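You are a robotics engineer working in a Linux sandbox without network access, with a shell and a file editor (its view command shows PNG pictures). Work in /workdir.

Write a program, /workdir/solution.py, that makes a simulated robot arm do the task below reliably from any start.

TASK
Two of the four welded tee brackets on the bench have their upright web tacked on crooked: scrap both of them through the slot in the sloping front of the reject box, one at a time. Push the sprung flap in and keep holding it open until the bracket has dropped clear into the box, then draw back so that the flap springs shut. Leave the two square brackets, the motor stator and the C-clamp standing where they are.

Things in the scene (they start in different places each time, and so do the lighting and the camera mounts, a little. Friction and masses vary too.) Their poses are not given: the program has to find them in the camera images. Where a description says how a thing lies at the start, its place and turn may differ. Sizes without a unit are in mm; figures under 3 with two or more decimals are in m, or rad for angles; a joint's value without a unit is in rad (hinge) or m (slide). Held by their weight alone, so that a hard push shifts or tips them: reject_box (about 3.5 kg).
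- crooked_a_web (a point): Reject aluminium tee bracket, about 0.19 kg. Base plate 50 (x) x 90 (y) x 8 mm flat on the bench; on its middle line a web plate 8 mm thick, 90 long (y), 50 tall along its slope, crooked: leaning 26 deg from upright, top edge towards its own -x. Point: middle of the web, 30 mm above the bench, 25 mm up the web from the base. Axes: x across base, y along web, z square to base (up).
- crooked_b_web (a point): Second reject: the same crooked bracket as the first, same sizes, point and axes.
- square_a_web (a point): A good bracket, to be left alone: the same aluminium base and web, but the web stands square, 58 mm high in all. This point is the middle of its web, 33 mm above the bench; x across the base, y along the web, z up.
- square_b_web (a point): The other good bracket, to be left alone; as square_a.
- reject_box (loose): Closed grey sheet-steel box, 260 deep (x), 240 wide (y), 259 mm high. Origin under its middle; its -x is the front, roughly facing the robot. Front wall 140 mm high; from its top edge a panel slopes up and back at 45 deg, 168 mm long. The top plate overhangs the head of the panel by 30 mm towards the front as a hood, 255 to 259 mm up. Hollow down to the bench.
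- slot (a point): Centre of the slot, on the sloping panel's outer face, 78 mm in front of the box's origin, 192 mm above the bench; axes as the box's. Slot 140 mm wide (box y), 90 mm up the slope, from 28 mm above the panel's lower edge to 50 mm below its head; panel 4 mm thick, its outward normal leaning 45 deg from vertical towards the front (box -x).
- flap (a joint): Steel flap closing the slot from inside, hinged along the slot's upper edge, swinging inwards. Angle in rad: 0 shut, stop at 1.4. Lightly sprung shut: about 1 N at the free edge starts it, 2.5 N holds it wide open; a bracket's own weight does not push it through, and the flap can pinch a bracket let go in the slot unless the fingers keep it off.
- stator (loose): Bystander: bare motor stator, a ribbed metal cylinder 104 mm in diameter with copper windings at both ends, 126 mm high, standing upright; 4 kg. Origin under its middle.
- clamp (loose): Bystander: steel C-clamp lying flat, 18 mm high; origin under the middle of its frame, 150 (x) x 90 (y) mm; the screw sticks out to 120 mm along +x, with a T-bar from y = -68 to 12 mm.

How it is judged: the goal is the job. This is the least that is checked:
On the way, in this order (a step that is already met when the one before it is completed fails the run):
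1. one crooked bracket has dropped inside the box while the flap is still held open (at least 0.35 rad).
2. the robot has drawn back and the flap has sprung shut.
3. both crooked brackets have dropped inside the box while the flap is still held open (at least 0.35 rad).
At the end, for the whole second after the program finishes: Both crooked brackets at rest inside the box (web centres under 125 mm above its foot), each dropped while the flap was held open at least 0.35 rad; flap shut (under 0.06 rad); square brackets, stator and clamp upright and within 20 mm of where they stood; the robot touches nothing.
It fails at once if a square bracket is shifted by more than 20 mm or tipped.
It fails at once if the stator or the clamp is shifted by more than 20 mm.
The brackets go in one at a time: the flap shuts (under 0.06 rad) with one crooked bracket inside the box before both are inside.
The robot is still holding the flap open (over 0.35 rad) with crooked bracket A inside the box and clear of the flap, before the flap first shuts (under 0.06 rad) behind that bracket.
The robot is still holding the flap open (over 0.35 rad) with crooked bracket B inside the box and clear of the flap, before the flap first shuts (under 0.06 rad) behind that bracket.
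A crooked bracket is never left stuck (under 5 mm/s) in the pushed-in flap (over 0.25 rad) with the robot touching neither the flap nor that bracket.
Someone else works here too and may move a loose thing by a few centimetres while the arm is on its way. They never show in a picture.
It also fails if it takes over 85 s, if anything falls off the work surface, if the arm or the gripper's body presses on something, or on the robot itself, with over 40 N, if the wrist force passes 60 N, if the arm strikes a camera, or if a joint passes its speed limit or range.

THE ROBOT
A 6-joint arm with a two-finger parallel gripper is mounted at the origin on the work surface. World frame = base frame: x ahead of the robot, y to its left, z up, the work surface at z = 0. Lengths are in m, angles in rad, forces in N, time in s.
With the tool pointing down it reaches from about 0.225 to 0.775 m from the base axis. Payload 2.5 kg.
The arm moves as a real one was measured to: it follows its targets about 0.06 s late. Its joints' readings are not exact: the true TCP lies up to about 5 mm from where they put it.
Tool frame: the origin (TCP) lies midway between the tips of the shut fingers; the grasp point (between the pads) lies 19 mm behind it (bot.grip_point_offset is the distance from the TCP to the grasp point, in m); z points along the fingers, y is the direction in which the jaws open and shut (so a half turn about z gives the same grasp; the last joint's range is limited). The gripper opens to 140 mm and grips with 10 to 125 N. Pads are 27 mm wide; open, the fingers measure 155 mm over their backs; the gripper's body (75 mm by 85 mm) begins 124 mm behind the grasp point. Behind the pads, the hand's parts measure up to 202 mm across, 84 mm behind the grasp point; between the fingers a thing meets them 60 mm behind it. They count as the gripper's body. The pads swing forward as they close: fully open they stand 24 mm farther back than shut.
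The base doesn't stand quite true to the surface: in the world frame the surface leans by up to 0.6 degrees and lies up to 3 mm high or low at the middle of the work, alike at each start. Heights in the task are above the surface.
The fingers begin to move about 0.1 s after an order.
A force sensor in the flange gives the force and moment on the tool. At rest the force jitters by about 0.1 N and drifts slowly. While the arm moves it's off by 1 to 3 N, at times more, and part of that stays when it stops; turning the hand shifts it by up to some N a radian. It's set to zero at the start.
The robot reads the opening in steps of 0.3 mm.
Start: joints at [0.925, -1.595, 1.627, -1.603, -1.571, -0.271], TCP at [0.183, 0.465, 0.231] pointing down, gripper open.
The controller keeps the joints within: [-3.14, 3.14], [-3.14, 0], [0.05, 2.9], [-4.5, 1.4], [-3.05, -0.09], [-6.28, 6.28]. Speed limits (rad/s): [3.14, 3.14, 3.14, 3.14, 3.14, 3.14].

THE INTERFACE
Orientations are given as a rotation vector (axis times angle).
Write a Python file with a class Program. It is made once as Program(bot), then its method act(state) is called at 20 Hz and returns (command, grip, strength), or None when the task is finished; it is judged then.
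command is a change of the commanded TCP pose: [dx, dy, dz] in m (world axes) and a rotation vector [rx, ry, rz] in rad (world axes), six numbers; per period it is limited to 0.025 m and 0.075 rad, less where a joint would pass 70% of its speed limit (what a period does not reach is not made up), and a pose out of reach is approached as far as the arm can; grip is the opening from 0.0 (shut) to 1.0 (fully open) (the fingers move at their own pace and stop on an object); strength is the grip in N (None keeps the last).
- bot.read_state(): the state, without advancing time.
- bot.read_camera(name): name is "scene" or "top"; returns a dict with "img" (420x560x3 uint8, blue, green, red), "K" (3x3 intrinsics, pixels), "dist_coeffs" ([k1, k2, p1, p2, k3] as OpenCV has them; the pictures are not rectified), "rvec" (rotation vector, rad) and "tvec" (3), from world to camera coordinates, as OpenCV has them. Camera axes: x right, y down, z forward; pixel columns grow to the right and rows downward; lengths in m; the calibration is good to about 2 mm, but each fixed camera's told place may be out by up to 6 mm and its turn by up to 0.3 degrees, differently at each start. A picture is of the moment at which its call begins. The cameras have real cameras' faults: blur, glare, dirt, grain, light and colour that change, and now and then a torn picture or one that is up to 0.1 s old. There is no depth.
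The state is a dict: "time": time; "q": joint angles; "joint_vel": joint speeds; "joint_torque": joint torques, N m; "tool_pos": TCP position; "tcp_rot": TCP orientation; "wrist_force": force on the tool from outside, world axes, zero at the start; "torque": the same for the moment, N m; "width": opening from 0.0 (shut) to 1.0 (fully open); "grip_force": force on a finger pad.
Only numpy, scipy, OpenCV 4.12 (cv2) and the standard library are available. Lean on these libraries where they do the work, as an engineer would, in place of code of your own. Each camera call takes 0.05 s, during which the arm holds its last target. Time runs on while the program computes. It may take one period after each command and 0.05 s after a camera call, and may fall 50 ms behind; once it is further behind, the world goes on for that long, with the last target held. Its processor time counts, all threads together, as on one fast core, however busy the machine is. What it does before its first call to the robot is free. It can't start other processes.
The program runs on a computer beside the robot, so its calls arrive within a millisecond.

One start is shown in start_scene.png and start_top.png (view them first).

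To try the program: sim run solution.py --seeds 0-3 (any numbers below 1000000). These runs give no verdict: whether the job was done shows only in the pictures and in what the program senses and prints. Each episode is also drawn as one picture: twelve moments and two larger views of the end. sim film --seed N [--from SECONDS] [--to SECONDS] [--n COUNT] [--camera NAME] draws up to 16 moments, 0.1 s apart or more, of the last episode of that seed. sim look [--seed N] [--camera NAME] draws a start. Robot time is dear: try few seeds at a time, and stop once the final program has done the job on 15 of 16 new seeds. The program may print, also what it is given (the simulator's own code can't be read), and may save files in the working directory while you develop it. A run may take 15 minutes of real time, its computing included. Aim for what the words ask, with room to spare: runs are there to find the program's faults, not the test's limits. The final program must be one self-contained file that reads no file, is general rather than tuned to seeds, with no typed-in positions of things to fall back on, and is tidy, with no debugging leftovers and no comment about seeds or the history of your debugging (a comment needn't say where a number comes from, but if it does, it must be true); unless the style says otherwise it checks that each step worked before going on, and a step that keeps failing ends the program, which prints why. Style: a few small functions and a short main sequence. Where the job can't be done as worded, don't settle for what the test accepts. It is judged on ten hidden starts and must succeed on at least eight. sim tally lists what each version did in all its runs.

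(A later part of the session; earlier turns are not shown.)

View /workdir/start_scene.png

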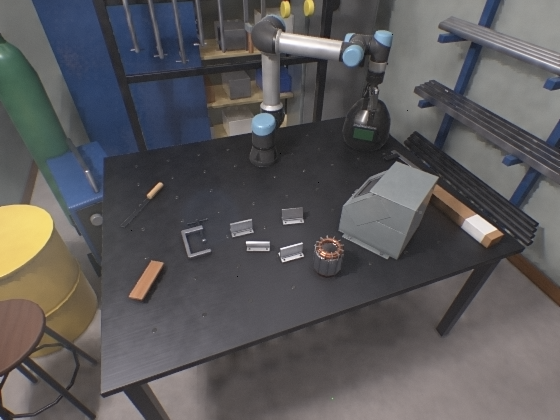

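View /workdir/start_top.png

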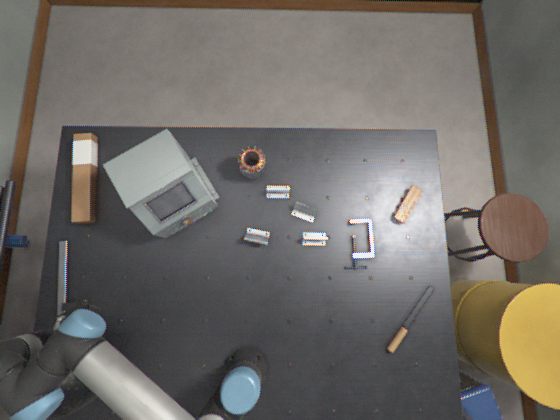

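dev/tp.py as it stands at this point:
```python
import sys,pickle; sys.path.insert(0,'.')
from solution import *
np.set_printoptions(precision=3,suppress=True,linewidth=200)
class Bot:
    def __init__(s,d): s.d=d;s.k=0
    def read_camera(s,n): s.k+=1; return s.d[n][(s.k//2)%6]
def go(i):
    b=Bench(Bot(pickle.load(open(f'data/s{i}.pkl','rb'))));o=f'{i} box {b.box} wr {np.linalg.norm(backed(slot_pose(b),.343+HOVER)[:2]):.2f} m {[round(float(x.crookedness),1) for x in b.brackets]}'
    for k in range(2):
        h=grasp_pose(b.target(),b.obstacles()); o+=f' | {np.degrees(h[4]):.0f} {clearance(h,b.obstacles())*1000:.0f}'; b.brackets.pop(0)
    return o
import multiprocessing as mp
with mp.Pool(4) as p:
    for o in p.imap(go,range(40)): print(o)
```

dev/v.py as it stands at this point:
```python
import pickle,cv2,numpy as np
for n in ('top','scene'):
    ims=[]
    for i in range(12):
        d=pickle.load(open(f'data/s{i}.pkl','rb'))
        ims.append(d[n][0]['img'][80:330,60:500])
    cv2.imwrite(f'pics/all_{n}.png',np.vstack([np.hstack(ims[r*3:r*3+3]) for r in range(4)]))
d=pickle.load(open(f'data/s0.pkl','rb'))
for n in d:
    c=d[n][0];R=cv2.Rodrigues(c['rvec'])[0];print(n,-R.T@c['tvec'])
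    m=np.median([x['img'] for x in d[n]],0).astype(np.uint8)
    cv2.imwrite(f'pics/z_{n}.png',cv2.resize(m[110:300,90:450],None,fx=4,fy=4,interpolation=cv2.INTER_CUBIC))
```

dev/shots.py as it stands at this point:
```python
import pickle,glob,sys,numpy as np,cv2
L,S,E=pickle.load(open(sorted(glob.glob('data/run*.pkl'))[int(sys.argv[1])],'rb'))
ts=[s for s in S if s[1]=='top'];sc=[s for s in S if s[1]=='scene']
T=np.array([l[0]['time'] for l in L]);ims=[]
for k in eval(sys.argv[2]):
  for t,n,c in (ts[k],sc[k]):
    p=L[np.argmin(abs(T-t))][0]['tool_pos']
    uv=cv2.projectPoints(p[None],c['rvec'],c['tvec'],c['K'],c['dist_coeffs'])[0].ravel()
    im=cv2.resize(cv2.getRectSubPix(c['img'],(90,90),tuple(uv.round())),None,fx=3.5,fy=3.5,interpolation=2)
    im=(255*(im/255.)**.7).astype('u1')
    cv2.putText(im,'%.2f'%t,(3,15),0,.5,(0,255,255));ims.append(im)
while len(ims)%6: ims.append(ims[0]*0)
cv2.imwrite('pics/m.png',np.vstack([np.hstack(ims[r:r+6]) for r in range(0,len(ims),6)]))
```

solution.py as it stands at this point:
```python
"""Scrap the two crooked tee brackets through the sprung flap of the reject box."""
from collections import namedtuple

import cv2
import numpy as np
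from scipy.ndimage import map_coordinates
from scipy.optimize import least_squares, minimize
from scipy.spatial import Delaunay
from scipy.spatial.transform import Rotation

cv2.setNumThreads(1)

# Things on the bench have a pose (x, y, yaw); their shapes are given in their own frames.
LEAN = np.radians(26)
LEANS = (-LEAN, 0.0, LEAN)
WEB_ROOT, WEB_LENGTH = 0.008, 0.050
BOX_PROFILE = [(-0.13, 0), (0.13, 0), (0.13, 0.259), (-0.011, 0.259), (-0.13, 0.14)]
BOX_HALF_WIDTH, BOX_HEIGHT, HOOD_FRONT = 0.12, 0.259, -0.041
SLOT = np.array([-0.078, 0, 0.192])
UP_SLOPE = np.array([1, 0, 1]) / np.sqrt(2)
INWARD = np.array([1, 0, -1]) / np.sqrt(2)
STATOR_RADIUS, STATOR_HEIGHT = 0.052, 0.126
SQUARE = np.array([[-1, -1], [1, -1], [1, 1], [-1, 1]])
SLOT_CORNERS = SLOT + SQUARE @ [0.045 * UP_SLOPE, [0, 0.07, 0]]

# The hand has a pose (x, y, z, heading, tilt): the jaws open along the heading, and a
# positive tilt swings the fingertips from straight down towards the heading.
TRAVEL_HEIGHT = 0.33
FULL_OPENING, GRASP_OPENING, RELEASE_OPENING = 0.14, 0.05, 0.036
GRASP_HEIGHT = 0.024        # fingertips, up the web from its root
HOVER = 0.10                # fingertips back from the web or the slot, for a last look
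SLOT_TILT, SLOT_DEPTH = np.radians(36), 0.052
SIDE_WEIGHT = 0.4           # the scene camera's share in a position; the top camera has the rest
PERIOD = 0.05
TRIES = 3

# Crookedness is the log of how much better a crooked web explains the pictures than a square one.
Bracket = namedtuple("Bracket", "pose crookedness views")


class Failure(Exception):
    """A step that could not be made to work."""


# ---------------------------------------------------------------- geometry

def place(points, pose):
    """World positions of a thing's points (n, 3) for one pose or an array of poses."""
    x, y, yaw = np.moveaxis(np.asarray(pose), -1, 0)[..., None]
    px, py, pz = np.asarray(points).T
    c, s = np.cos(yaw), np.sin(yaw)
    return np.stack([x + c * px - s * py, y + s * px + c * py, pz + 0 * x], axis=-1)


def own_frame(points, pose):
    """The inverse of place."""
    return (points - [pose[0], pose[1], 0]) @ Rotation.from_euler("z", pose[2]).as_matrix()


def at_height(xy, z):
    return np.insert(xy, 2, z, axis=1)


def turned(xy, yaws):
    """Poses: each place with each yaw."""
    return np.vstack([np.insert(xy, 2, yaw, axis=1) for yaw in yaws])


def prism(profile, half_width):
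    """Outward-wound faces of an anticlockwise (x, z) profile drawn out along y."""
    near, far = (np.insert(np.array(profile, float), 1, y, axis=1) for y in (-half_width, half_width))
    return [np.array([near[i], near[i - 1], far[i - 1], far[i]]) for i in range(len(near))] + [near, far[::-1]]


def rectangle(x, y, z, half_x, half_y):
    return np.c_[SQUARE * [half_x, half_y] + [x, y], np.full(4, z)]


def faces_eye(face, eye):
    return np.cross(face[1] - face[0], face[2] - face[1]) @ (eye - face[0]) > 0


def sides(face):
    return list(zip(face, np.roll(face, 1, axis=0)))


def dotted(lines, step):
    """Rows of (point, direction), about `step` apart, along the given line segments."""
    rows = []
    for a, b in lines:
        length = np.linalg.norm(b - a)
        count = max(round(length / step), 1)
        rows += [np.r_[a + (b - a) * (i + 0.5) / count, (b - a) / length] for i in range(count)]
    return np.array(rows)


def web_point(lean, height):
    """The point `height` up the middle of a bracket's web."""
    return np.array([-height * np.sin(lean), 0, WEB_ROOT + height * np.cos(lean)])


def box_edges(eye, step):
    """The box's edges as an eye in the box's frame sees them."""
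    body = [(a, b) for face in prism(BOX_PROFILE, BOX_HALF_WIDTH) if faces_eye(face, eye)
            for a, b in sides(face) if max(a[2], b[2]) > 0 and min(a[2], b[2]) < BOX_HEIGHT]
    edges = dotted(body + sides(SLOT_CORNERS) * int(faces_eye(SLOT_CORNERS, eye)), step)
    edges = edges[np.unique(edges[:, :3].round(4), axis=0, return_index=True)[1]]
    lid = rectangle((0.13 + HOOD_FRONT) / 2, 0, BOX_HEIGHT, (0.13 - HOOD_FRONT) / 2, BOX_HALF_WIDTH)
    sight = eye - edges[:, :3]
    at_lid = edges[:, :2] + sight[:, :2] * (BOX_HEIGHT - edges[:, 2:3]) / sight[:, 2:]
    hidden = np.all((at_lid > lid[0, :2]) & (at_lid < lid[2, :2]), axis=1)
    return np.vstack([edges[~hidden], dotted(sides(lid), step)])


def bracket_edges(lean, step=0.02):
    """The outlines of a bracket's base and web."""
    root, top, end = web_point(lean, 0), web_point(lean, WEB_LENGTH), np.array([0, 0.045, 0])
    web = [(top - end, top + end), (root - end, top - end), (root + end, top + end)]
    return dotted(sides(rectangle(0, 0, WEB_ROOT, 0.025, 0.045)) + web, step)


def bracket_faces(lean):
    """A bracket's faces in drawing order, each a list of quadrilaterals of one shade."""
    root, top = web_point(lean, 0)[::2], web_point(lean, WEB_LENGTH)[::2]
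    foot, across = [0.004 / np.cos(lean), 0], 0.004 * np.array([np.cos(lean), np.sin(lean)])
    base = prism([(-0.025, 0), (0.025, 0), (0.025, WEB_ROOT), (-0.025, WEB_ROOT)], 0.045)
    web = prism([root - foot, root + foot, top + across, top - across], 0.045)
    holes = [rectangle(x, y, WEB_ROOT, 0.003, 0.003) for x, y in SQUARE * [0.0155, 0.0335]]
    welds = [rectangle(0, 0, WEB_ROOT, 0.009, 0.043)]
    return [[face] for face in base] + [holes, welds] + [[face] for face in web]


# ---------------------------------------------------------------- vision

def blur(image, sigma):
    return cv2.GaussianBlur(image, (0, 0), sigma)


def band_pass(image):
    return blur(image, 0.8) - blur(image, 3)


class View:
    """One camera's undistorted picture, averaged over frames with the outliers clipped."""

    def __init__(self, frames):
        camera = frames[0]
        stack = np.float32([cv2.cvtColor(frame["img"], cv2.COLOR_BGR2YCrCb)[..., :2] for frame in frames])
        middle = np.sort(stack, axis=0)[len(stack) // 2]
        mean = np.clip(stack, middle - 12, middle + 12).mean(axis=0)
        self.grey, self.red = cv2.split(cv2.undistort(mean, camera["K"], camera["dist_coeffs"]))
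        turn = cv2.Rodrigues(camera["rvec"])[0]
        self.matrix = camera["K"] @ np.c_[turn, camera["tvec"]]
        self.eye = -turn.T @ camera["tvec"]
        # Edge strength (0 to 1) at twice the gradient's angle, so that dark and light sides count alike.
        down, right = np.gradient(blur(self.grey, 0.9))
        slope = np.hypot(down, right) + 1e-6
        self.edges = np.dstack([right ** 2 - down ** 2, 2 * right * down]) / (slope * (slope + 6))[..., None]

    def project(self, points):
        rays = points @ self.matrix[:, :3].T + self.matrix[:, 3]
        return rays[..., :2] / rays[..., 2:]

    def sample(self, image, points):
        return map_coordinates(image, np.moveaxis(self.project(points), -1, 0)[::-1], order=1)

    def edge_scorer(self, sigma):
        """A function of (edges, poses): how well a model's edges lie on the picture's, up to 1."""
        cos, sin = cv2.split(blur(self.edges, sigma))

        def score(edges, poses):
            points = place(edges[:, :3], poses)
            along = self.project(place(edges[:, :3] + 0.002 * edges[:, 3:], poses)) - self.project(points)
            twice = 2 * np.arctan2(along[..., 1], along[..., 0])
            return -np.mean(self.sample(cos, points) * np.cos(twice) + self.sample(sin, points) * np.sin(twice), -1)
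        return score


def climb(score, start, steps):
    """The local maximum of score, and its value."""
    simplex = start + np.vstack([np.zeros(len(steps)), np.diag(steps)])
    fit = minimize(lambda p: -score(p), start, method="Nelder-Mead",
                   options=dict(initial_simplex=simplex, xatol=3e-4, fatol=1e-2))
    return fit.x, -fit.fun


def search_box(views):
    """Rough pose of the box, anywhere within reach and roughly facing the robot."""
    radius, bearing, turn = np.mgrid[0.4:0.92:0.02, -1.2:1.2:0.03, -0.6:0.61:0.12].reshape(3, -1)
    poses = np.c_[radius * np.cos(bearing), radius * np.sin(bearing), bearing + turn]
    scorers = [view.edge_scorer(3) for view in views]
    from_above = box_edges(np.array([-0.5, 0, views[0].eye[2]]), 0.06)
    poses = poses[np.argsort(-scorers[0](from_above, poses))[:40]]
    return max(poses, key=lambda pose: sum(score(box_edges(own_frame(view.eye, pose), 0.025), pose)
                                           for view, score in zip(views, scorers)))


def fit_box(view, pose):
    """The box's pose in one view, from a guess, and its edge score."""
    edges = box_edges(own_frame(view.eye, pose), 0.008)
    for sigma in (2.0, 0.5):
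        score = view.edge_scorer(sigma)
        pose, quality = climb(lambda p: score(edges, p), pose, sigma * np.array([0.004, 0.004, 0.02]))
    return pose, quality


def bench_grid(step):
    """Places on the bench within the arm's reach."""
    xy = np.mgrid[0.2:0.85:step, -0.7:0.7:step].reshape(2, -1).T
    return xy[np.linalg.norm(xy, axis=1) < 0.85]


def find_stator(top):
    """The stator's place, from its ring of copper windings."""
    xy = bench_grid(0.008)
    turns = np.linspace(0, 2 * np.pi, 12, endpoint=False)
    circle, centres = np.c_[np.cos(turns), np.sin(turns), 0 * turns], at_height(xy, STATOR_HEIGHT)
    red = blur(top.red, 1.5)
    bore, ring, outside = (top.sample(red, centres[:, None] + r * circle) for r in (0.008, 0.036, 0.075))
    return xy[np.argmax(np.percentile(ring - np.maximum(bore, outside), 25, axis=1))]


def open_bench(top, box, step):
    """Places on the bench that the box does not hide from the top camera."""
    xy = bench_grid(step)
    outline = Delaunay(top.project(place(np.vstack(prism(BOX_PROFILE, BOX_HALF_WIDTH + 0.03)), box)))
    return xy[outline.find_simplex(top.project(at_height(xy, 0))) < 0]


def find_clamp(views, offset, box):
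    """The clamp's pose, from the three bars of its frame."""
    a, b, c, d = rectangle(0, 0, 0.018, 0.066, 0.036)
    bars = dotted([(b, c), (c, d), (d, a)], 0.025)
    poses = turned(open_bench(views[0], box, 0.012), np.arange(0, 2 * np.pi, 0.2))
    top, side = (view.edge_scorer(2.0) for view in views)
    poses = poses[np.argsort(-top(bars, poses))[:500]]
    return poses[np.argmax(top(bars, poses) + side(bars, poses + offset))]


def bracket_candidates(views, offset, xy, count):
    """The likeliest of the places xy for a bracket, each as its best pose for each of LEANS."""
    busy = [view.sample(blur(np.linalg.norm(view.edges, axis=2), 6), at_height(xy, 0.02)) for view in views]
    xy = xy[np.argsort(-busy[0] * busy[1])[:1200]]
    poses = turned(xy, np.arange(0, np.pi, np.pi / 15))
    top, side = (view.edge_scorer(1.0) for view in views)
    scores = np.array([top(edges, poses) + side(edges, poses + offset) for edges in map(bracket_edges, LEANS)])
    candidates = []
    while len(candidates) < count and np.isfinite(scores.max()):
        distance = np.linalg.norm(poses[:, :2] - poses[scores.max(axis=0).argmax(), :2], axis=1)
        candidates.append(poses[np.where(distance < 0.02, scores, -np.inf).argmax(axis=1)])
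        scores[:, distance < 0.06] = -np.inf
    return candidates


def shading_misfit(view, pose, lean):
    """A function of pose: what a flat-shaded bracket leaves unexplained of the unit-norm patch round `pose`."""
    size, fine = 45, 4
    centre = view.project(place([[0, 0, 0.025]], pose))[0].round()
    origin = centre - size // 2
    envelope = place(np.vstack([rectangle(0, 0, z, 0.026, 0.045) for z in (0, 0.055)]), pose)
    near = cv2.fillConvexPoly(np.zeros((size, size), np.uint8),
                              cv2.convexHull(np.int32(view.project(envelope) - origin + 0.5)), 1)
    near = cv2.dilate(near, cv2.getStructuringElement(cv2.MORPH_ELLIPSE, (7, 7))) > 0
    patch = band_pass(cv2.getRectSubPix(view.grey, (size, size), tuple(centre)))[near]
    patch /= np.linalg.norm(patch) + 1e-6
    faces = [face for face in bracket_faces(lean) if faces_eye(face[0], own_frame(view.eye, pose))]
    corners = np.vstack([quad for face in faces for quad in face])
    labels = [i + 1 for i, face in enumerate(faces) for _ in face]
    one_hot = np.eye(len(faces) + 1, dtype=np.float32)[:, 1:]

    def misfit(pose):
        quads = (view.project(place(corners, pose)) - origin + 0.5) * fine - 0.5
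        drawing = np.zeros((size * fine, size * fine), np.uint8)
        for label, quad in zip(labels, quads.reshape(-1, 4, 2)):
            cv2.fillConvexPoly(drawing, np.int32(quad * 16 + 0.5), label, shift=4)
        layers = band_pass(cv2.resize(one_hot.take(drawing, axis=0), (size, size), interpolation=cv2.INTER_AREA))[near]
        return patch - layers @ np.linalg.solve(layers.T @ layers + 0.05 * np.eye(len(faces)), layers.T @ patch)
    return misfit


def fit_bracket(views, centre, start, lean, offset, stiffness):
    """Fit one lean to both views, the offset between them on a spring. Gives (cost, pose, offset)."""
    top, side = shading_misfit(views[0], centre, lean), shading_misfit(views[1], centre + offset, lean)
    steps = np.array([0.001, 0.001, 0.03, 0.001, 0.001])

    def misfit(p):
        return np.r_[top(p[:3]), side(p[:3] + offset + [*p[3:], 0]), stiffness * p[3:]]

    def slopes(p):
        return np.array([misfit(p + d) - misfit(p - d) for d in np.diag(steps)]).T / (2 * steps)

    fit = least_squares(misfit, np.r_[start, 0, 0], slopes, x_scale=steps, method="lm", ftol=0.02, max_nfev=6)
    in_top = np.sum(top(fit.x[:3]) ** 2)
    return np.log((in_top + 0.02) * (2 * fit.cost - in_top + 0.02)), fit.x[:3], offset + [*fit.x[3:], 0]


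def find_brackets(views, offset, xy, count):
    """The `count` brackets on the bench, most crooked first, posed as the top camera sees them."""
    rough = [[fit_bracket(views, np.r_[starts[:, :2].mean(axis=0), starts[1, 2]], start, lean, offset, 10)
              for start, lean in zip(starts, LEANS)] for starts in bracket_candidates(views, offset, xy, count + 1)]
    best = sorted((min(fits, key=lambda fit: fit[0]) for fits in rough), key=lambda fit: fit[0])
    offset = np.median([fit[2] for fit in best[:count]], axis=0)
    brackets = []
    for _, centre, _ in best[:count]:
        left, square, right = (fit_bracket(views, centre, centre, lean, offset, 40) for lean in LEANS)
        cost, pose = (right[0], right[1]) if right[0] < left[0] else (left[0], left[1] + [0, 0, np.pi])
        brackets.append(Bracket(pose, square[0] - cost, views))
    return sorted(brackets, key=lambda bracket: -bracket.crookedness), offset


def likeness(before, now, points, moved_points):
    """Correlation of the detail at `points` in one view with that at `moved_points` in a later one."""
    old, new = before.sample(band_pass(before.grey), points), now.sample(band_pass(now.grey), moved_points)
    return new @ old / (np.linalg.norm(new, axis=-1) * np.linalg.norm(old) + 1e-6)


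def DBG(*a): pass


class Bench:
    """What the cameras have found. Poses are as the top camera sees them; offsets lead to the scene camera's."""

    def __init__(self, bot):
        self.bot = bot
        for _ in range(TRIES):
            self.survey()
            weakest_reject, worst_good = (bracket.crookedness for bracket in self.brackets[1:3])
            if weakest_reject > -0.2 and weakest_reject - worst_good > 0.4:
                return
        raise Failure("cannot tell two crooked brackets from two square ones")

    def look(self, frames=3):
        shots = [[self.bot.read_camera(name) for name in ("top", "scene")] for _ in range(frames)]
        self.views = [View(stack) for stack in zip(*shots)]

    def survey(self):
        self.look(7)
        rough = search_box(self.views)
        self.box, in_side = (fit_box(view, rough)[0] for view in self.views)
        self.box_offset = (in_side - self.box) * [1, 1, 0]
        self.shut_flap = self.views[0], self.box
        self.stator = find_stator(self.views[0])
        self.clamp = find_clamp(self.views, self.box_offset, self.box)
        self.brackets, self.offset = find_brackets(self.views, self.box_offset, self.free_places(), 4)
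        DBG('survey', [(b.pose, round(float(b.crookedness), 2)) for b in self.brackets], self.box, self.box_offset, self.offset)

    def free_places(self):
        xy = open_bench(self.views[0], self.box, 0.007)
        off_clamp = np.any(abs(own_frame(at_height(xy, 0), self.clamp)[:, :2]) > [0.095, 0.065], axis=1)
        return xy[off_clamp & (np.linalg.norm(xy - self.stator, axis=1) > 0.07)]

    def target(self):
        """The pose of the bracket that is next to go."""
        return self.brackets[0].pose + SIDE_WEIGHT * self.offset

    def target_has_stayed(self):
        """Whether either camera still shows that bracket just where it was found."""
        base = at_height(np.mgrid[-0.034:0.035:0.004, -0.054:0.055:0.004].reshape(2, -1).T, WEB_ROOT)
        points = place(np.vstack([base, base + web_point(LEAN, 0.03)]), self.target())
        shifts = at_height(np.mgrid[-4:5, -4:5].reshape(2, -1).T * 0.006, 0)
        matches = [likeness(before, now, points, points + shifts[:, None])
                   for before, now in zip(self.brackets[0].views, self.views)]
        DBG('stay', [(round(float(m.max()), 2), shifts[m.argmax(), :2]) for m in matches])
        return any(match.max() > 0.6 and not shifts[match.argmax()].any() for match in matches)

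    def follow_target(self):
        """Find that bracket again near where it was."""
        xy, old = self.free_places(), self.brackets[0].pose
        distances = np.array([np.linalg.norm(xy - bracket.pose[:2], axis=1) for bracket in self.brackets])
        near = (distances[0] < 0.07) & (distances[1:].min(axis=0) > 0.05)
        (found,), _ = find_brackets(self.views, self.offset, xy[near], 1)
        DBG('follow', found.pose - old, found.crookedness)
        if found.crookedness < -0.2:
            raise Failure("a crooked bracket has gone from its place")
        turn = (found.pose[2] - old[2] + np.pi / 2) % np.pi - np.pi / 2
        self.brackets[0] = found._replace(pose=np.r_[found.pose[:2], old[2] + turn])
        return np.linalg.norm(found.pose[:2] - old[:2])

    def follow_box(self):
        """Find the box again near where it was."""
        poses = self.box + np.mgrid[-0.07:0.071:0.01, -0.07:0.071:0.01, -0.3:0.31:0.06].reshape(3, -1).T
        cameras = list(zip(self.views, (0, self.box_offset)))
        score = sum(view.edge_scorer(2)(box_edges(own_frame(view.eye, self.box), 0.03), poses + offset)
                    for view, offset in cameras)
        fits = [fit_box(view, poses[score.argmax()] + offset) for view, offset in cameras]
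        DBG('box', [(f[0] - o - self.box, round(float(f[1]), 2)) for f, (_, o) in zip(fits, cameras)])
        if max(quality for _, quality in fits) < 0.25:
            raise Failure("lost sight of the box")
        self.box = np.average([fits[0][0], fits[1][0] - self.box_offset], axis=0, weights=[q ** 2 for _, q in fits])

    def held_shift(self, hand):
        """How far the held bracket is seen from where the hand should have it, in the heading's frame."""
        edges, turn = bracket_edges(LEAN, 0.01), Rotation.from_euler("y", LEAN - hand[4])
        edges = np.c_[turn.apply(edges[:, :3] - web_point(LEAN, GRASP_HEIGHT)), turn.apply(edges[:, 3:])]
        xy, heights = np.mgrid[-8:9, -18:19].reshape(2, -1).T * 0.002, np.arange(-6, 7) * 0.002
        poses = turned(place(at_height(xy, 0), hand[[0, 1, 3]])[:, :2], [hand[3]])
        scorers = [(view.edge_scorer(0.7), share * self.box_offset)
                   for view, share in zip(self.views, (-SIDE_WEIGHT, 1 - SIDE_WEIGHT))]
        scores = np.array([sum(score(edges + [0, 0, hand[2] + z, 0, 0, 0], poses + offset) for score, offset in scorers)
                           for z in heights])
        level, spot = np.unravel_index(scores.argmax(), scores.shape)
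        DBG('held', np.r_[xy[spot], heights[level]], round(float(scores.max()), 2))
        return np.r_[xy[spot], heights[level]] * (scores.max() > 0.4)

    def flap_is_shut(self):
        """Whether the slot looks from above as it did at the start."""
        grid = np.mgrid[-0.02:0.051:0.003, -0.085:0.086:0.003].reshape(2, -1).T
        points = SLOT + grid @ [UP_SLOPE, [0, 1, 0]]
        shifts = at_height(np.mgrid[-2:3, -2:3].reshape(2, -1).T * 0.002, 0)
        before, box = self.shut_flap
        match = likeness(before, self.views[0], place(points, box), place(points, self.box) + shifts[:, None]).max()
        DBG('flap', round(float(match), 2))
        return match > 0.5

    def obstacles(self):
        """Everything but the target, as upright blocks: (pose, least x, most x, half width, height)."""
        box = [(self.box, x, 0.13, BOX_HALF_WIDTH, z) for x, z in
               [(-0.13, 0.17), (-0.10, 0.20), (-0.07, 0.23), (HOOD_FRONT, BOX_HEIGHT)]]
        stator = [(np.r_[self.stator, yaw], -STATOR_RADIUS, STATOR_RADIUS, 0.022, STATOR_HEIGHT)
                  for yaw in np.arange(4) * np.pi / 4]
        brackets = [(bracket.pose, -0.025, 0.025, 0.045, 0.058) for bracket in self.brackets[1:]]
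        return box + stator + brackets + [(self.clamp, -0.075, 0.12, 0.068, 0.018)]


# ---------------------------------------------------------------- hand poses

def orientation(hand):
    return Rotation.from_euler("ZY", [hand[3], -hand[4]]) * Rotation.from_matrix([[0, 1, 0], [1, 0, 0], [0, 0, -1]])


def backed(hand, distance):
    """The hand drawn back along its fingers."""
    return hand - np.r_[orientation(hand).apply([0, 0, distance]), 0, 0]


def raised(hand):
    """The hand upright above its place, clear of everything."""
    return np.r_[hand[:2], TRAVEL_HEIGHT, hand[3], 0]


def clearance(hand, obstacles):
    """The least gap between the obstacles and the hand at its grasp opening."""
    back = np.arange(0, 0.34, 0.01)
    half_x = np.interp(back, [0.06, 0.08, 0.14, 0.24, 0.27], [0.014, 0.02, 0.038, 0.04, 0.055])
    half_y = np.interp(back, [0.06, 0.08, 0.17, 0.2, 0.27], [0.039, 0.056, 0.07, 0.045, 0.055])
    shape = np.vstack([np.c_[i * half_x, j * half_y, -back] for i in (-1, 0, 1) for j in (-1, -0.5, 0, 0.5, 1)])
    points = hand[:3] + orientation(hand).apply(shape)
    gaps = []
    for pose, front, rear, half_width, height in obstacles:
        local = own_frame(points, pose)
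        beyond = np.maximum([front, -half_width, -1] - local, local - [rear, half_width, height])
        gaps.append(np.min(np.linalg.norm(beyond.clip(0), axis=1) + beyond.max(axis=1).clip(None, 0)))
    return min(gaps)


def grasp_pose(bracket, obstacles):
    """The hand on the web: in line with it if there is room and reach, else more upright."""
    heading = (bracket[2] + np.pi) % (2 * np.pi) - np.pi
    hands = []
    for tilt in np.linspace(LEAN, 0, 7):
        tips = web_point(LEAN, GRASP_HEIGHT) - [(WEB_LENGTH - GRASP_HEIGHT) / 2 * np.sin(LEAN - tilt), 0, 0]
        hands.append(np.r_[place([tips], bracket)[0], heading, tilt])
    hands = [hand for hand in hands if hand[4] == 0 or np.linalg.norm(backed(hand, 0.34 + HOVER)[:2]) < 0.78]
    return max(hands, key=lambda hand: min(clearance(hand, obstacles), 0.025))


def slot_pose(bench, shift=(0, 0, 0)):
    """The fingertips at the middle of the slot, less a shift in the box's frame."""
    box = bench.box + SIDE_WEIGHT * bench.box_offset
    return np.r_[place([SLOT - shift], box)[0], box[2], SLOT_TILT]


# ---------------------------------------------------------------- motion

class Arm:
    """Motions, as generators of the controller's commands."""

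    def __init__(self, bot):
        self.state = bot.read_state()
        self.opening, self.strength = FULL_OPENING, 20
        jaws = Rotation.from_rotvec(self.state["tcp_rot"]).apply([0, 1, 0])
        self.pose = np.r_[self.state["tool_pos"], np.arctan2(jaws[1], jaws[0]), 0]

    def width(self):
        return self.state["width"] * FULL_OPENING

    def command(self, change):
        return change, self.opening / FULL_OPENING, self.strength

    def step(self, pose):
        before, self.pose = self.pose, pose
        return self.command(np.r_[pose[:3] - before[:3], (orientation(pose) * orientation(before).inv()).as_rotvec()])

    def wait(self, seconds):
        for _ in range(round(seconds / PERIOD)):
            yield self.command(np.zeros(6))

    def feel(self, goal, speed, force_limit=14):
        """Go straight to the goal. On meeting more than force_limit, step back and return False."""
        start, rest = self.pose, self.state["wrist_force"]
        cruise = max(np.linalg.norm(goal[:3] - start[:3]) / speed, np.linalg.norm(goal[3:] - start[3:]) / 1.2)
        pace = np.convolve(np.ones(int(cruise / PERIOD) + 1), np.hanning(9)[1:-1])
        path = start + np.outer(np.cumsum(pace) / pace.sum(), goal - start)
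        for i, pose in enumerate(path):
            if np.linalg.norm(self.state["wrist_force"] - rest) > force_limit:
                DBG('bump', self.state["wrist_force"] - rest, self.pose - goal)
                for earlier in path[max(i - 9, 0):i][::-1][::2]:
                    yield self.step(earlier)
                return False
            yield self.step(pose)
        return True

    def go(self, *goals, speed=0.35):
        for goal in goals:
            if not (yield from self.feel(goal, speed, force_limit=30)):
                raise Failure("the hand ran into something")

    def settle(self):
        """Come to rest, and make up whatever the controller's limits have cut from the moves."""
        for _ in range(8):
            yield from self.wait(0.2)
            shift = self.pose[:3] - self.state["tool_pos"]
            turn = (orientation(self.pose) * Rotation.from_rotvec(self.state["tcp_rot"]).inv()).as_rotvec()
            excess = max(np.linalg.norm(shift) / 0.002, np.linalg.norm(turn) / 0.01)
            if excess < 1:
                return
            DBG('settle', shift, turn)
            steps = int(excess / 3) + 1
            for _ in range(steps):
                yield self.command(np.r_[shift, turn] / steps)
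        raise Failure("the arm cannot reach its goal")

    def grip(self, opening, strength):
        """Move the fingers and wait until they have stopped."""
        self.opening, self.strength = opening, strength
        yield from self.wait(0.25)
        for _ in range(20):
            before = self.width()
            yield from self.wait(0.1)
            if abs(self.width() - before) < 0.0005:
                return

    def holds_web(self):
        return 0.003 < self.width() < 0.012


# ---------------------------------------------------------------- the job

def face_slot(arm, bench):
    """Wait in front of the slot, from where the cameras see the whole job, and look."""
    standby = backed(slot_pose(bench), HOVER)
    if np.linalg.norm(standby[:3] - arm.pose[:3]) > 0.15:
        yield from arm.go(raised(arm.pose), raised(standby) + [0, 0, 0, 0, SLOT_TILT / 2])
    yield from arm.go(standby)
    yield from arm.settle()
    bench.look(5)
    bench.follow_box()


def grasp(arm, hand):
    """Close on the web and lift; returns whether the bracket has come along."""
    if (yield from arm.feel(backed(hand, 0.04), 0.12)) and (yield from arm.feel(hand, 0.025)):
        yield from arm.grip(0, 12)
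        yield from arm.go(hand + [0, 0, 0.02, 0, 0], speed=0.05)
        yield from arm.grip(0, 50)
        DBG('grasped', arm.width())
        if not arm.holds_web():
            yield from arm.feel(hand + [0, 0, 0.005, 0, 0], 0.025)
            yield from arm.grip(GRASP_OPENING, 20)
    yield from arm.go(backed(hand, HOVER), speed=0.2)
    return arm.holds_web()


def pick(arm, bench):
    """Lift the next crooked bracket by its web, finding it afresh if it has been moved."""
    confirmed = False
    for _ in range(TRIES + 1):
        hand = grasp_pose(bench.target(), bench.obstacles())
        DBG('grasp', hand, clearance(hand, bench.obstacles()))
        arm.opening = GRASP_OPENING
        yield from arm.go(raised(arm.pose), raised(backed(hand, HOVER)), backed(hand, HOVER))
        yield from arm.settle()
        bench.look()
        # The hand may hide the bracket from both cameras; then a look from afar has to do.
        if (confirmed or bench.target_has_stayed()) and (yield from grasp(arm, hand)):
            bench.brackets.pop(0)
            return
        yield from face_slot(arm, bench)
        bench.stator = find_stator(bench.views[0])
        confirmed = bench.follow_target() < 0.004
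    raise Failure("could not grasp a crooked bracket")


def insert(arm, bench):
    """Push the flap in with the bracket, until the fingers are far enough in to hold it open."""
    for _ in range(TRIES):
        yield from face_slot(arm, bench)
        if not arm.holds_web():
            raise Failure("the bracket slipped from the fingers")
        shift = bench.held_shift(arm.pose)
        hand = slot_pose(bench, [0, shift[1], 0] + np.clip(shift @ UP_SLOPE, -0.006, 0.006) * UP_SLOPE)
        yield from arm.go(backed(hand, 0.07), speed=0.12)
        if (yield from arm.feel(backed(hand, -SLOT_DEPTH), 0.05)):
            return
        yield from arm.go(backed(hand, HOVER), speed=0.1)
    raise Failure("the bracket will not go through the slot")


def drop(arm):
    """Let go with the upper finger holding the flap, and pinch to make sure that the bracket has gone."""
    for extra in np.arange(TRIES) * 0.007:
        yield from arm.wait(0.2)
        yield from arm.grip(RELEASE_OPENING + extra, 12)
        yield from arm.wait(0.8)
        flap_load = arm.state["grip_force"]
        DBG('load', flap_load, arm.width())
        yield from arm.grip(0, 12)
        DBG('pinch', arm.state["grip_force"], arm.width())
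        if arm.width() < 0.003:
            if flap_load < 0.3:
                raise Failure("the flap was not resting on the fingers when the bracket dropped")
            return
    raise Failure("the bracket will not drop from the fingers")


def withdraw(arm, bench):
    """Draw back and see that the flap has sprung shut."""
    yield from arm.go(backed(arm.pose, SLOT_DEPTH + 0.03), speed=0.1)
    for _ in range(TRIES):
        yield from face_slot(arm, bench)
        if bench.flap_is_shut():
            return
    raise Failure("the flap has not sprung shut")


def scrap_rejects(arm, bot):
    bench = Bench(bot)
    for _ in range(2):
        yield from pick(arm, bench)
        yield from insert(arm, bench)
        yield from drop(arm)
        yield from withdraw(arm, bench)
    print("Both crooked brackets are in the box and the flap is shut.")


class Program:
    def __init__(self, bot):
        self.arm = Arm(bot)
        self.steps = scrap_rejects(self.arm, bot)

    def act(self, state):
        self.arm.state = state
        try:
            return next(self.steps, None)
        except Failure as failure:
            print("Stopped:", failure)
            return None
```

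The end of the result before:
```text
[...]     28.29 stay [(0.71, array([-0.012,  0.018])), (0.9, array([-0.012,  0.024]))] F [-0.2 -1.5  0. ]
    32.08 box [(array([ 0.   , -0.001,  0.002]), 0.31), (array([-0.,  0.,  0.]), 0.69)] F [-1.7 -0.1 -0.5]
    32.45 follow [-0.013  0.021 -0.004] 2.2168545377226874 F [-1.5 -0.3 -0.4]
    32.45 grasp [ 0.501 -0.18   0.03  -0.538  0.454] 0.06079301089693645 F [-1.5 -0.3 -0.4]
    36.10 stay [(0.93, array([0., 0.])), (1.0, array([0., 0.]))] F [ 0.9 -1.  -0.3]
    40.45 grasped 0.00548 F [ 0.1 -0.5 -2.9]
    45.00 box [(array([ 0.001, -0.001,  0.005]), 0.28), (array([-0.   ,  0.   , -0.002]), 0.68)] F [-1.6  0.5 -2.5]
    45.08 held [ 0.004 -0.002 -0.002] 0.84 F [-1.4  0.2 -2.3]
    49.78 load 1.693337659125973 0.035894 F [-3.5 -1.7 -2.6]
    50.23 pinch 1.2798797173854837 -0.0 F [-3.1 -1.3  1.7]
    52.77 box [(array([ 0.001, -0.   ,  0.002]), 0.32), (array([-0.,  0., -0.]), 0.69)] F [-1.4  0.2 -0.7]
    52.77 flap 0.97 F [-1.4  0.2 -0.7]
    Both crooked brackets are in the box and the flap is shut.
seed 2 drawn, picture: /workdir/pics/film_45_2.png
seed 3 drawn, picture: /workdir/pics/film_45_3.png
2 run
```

```bash
cd /workdir; python3 - <<'E'
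s=open('solution.py').read()
a=s.index('def find_brackets'); b=s.index('def likeness')
s=s[:a]+'''def find_brackets(views, offset, xy, count):
    """The `count` brackets among the places xy, most crooked first, and the offset between their two views."""
    rough = [[fit_bracket(views, np.r_[starts[:, :2].mean(axis=0), starts[1, 2]], start, lean, offset, 10)
              for start, lean in zip(starts, LEANS)] for starts in bracket_candidates(views, offset, xy, count + 2)]
    chosen = []
    for fits in sorted(rough, key=min):
        if len(chosen) < count and all(np.linalg.norm((min(fits).pose - min(other).pose)[:2]) > 0.06 for other in chosen):
            chosen.append(fits)
    DBG('rough', np.round(sorted(min(f).cost for f in rough), 2))
    offset = np.median([min(fits).offset for fits in chosen], axis=0)
    return sorted((classify(views, fits, offset) for fits in chosen), key=lambda bracket: -bracket.crookedness), offset


def classify(views, rough, offset):
    """Refit each of LEANS with the offset between the views held firm, and compare them."""
    centre = min(rough).pose
    fits = []
    for fit, lean in zip(rough, LEANS):
        starts = [centre] + [np.r_[place([[x, 0, 0]], centre)[0, :2], centre[2]] for x in (-0.008, 0.008)]
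        fits.append(min(fit_bracket(views, centre, start, lean, offset, 40) for start in starts))
    left, square, right = fits
    pose = right.pose if right.cost < left.cost else left.pose + [0, 0, np.pi]
    return Bracket(pose, square.cost - min(left.cost, right.cost), views)


'''+s[b:]
s=s.replace('''def classify(views, rough, offset):''','def classify(views, centre, offset):').replace('''    centre = min(rough).pose
    fits = []
    for fit, lean in zip(rough, LEANS):
        starts = [centre] + [np.r_[place([[x, 0, 0]], centre)[0, :2], centre[2]] for x in (-0.008, 0.008)]
        fits.append(min(fit_bracket(views, centre, start, lean, offset, 40) for start in starts))
    left, square, right = fits
''','''    starts = turned(place([[x, 0, 0] for x in (-0.008, 0, 0.008)], centre)[:, :2], [centre[2]])
    left, square, right = (best(fit_bracket(views, centre, start, lean, offset, 40) for start in starts)
                           for lean in LEANS)
''')
a=s.index('    rough = [[fit_bracket'); b=s.index('def classify')
s=s[:a]+'''    rough = [best(fit_bracket(views, np.r_[starts[:, :2].mean(axis=0), start[2]], start, lean, offset, 10)
                  for start, lean in zip(starts, LEANS))
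             for starts in bracket_candidates(views, offset, xy, count + 2)]
    distinct = []
    for fit in sorted(rough, key=lambda fit: fit.cost):
        if all(np.linalg.norm((fit.pose - other.pose)[:2]) > 0.06 for other in distinct):
            distinct.append(fit)
    DBG('rough', np.round([f.cost for f in distinct], 2))
    offset = np.median([fit.offset for fit in distinct[:count]], axis=0)
    brackets = [classify(views, fit.pose, offset) for fit in distinct[:count]]
    return sorted(brackets, key=lambda bracket: -bracket.crookedness), offset


'''+s[b:]
s=s.replace('def find_brackets(','''def best(fits):
    return min(fits, key=lambda fit: fit.cost)


def find_brackets(''')
s=s.replace(' Gives (cost, pose, offset)."""','"""').replace("return np.log((in_top + 0.02) * (2 * fit.cost - in_top + 0.02)), fit.x[:3], offset + [*fit.x[3:], 0]","return Fit(np.log((in_top + 0.02) * (2 * fit.cost - in_top + 0.02)), fit.x[:3], offset + [*fit.x[3:], 0])")
s=s.replace('crookedness views")\n','crookedness views")\nFit = namedtuple("Fit", "cost pose offset")\n')
s=s.replace('''        brackets = [(bracket.pose, -0.025, 0.025, 0.045, 0.058) for bracket in self.brackets[1:]]
        return box + stator + brackets + [''','''        bases = [(bracket.pose, -0.025, 0.025, 0.045, WEB_ROOT) for bracket in self.brackets[1:]]
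        webs = [(bracket.pose, -0.026 if i < len(self.brackets) - 3 else -0.008, 0.008, 0.045, 0.058)
                for i, bracket in enumerate(self.brackets[1:])]
        return box + stator + bases + webs + [''')
s=s.replace("0.14, 0.05, 0.036","0.14, 0.054, 0.036").replace("[0.039, 0.056, 0.07,","[0.041, 0.058, 0.07,")
a=s.index('def grasp_pose'); b=s.index('def slot_pose')
s=s[:a]+'''def grasp_pose(bracket, obstacles):
    """The hand on the middle of the web and in line with it, or as nearly so as room and reach allow."""
    heading = (bracket[2] + np.pi) % (2 * np.pi) - np.pi
    hands = []
    for along in (0, -0.012, 0.012):
        for tilt in np.linspace(LEAN, -LEAN / 3, 9):
            overhang = (WEB_LENGTH - GRASP_HEIGHT) * np.sin(LEAN - tilt)
            tips = web_point(LEAN, GRASP_HEIGHT) + [-0.7 * overhang, along, 0]
            hands.append(np.r_[place([tips], bracket)[0], heading, tilt])
    hands = [hand for hand in hands if np.linalg.norm(backed(hand, 0.34 + HOVER)[:2]) < 0.78]
    if not hands:
        raise Failure("a crooked bracket is out of reach")
    return max(hands, key=lambda hand: min(clearance(hand, obstacles), 0.02))


'''+s[b:]
s=s.replace('''def face_slot(arm, bench):
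    """Wait in front of the slot, from where the cameras see the whole job, and look."""
    standby = backed(slot_pose(bench), HOVER)
    if np.linalg.norm(standby[:3] - arm.pose[:3]) > 0.15:
        yield from arm.go(raised(arm.pose), raised(standby) + [0, 0, 0, 0, SLOT_TILT / 2])
    yield from arm.go(standby)
''','''def travel_to_box(arm, bench):
    yield from arm.go(raised(arm.pose), raised(backed(slot_pose(bench), HOVER)) + [0, 0, 0, 0, SLOT_TILT / 2])


def face_slot(arm, bench):
    """Wait in front of the slot, where the arm hides little from the cameras, and look."""
    yield from arm.go(backed(slot_pose(bench), HOVER))
''')
s=s.replace('''        yield from face_slot(arm, bench)
        bench.stator''','''        yield from travel_to_box(arm, bench)
        yield from face_slot(arm, bench)
        bench.stator''').replace('''        yield from insert(arm, bench)
''','''        yield from travel_to_box(arm, bench)
        yield from insert(arm, bench)
''').replace('''    confirmed = False
''','''    if not bench.target_has_stayed():
        bench.follow_target()
    confirmed = False
''')
open('solution.py','w').write(s)
s=open('dev/tp.py').read()
s=s.replace("def go(i):\n","import solution\ndef go(i):\n    R=[]; solution.DBG=lambda *a: R.append(a[1]) if a[0]=='rough' else None\n").replace("box {b.box} wr {np.linalg.norm(backed(slot_pose(b),.343+HOVER)[:2]):.2f}","{R[0]}")
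open('dev/tp.py','w').write(s)
E
OMP_NUM_THREADS=1 python3 dev/tp.py
```

```text
0 [-4.5  -4.38 -4.17 -3.84 -1.51 -0.42] m [1.3, 0.4, -1.7, -2.3] | 26 50 | 26 93
1 [-4.7  -4.11 -3.87 -3.03 -0.73 -0.51] m [2.3, 1.9, -0.6, -2.4] | 9 20 | 26 59
2 [-4.79 -4.36 -4.35 -2.91 -1.66 -1.45] m [1.9, 1.0, -1.0, -1.6] | 26 76 | 26 57
3 [-5.06 -4.15 -3.96 -3.36 -1.48 -0.7 ] m [2.9, 1.2, -1.6, -1.9] | 26 42 | 26 56
4 [-4.68 -4.18 -3.99 -3.98 -0.53 -0.52] m [2.6, 2.4, -1.2, -2.5] | 13 27 | 4 21
5 [-4.51 -4.18 -4.03 -3.52 -1.94 -0.9 ] m [2.3, 2.2, -1.7, -2.3] | 9 71 | 22 32
6 [-4.75 -4.37 -4.18 -4.15 -1.02 -0.51] m [1.8, 1.5, -1.8, -1.8] | 26 32 | 26 84
7 [-4.34 -3.48 -3.12 -2.87 -1.63 -0.68] m [1.1, 1.0, -1.2, -1.9] | 26 20 | 26 36
8 [-5.24 -4.11 -4.07 -3.62 -0.73 -0.53] m [3.2, 1.8, -1.9, -2.2] | 22 21 | -9 21
9 [-4.75 -4.46 -4.33 -4.22 -0.93 -0.93] m [2.7, 1.7, -1.5, -2.2] | 22 22 | 26 38
10 [-4.75 -4.02 -3.95 -2.92 -1.95 -1.75] m [0.5, 0.2, -1.5, -2.5] | 26 82 | 26 90
11 [-4.37 -4.17 -4.06 -3.89 -1.11 -0.52] m [1.7, 0.3, -1.6, -2.1] | -9 18 | 26 102
12 [-4.93 -3.85 -3.8  -3.1  -2.56 -1.46] m [2.5, 2.3, -0.6, -1.7] | 26 39 | 22 91
13 [-5.51 -5.33 -5.05 -4.03 -1.51 -0.91] m [2.6, 2.6, -1.5, -2.2] | 26 24 | 26 75
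14 [-4.98 -3.89 -3.73 -2.28 -2.26 -1.44] m [1.5, 1.0, -1.9, -2.5] | 26 55 | 4 12
15 [-5.08 -5.04 -3.88 -3.47 -1.35 -0.77] m [1.9, 1.4, -1.5, -2.5] | 9 78 | 17 77
16 [-4.67 -3.91 -3.28 -3.27 -1.76 -1.36] m [2.3, 1.0, -1.4, -1.5] | 0 28 | 26 28
17 [-4.81 -4.23 -4.15 -3.94 -1.59 -1.03] m [1.9, 1.2, -2.1, -2.5] | 26 99 | 26 52
18 [-5.32 -4.74 -4.45 -4.41 -1.19 -1.14] m [2.6, 2.2, -2.1, -2.6] | 26 53 | -9 18
19 [-3.71 -3.34 -3.24 -3.07 -1.6  -0.97] m [1.5, 1.3, -0.9, -1.5] | 26 38 | 26 51
20 [-4.13 -3.44 -2.97 -2.76 -2.39 -1.81] m [1.9, 1.7, -0.6, -1.4] | 26 32 | 26 56
21 [-4.4  -4.06 -3.41 -3.29 -1.59 -0.6 ] m [2.1, 1.1, -1.3, -1.4] | 26 53 | 26 76
22 [-4.04 -4.04 -3.64 -3.47 -1.49 -0.76] m [1.5, 1.5, -0.9, -2.1] | -9 15 | 26 24
23 [-4.75 -4.26 -3.5  -3.24 -1.38 -0.64] m [2.5, 1.4, -1.0, -1.0] | 26 59 | 26 26
24 [-4.96 -4.79 -3.7  -3.69 -0.98 -0.86] m [2.3, 2.3, -1.1, -1.8] | 26 69 | 26 31
25 [-4.9  -3.75 -3.71 -1.49 -1.38] m [2.2, 1.4, 0.4, -2.4] | 26 50 | 26 40
26 [-4.75 -4.6  -4.45 -1.85 -1.65 -1.54] m [2.6, 2.3, -1.0, -1.2] | 26 50 | 26 70
27 [-4.3  -3.88 -3.74 -3.24 -1.85 -0.81] m [2.1, 1.3, -1.4, -1.7] | 26 62 | 26 53
28 [-5.23 -4.97 -4.87 -4.83 -2.72 -1.53] m [3.4, 3.0, -1.7, -1.8] | -9 12 | 9 103
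29 [-5.78 -4.55 -3.92 -3.84 -1.47 -0.78] m [3.2, 1.4, -1.5, -2.3] | 26 34 | 26 41
30 [-5.48 -5.36 -4.09 -3.65 -1.59 -0.68] m [3.0, 2.9, -2.0, -2.2] | 26 20 | 26 69
31 [-4.58 -3.95 -3.68 -2.94 -2.43 -0.57] m [1.9, 1.2, -1.2, -1.4] | 26 27 | 0 9
32 [-5.02 -4.91 -4.64 -3.65 -0.79 -0.35] m [2.4, 2.1, -1.6, -2.6] | 26 70 | 26 25
33 [-5.33 -3.99 -3.78 -3.3  -2.17] m [2.0, 1.3, -1.3, -3.6] | 26 45 | 26 37
34 [-5.11 -4.61 -4.39 -3.91 -2.1  -1.77] m [2.2, 1.7, -2.0, -2.7] | 26 59 | 26 44
35 [-5.03 -4.88 -4.45 -4.08 -1.77 -0.84] m [1.2, 1.1, -2.1, -2.8] | 26 77 | 26 113
36 [-4.14 -3.66 -3.62 -3.59 -1.4  -0.53] m [1.6, 1.4, -0.9, -1.7] | 26 35 | 26 46
37 [-5.34 -4.56 -4.41 -4.39 -2.03 -1.4 ] m [3.1, 2.2, -1.1, -1.7] | 26 32 | 26 79
38 [-4.4  -4.15 -3.92 -3.26 -1.44 -0.8 ] m [2.7, 2.3, -1.3, -2.1] | 26 41 | 26 93
39 [-4.83 -4.11 -3.83 -3.24 -2.39 -1.48] m [1.8, 1.8, -1.3, -1.6] | 26 83 | 26 66
```

```bash
cd /workdir; cat > dev/tq.py <<'E'
import sys,pickle; sys.path.insert(0,'.')
from solution import *
import solution
class Bot:
    def __init__(s,d): s.d=d;s.k=0
    def read_camera(s,n): s.k+=1; return s.d[n][(s.k//2)%6]
def go(i):
    R=[];C=[]
    ob,oc=solution.best,solution.bracket_candidates
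    def bb(f): r=ob(f);R.append(r);return r
    def cc(*a): r=oc(*a);C.extend(r);return r
    solution.best=bb; solution.bracket_candidates=cc
    b=Bench(Bot(pickle.load(open(f'data/s{i}.pkl','rb'))))
    solution.best=ob; solution.bracket_candidates=oc
    row=[]
    for v,o in zip(b.views,(0,b.offset)):
        c=v.project(np.array([.56,-.22,0])).round()
        im=cv2.cvtColor(cv2.resize(cv2.getRectSubPix(v.grey,(161,121),tuple(c)),None,fx=3.,fy=3.,interpolation=2).clip(0,255).astype('u1'),8)
        for f in R[:len(C)]:
            q=((v.project(place(rectangle(0,0,.008,.025,.045),f.pose+o))-c+[80.5,60.5])*3).astype('i4')
            cv2.polylines(im,[q],True,(0,0,255));cv2.putText(im,'%.1f'%f.cost,tuple(q.max(0)),0,.5,(0,255,255))
        cv2.putText(im,str(i),(5,20),0,.6,(0,255,0));row.append(im)
    return np.hstack(row)
import multiprocessing as mp
with mp.Pool(4) as p: o=p.map(go,eval(sys.argv[1]))
cv2.imwrite('pics/m.png',np.vstack([np.hstack(o[k:k+2]) for k in range(0,len(o),2)]))
E
OMP_NUM_THREADS=1 python3 dev/tq.py "[12,14,20,25,26,28,31,39]"
```

View /workdir/pics/m.png

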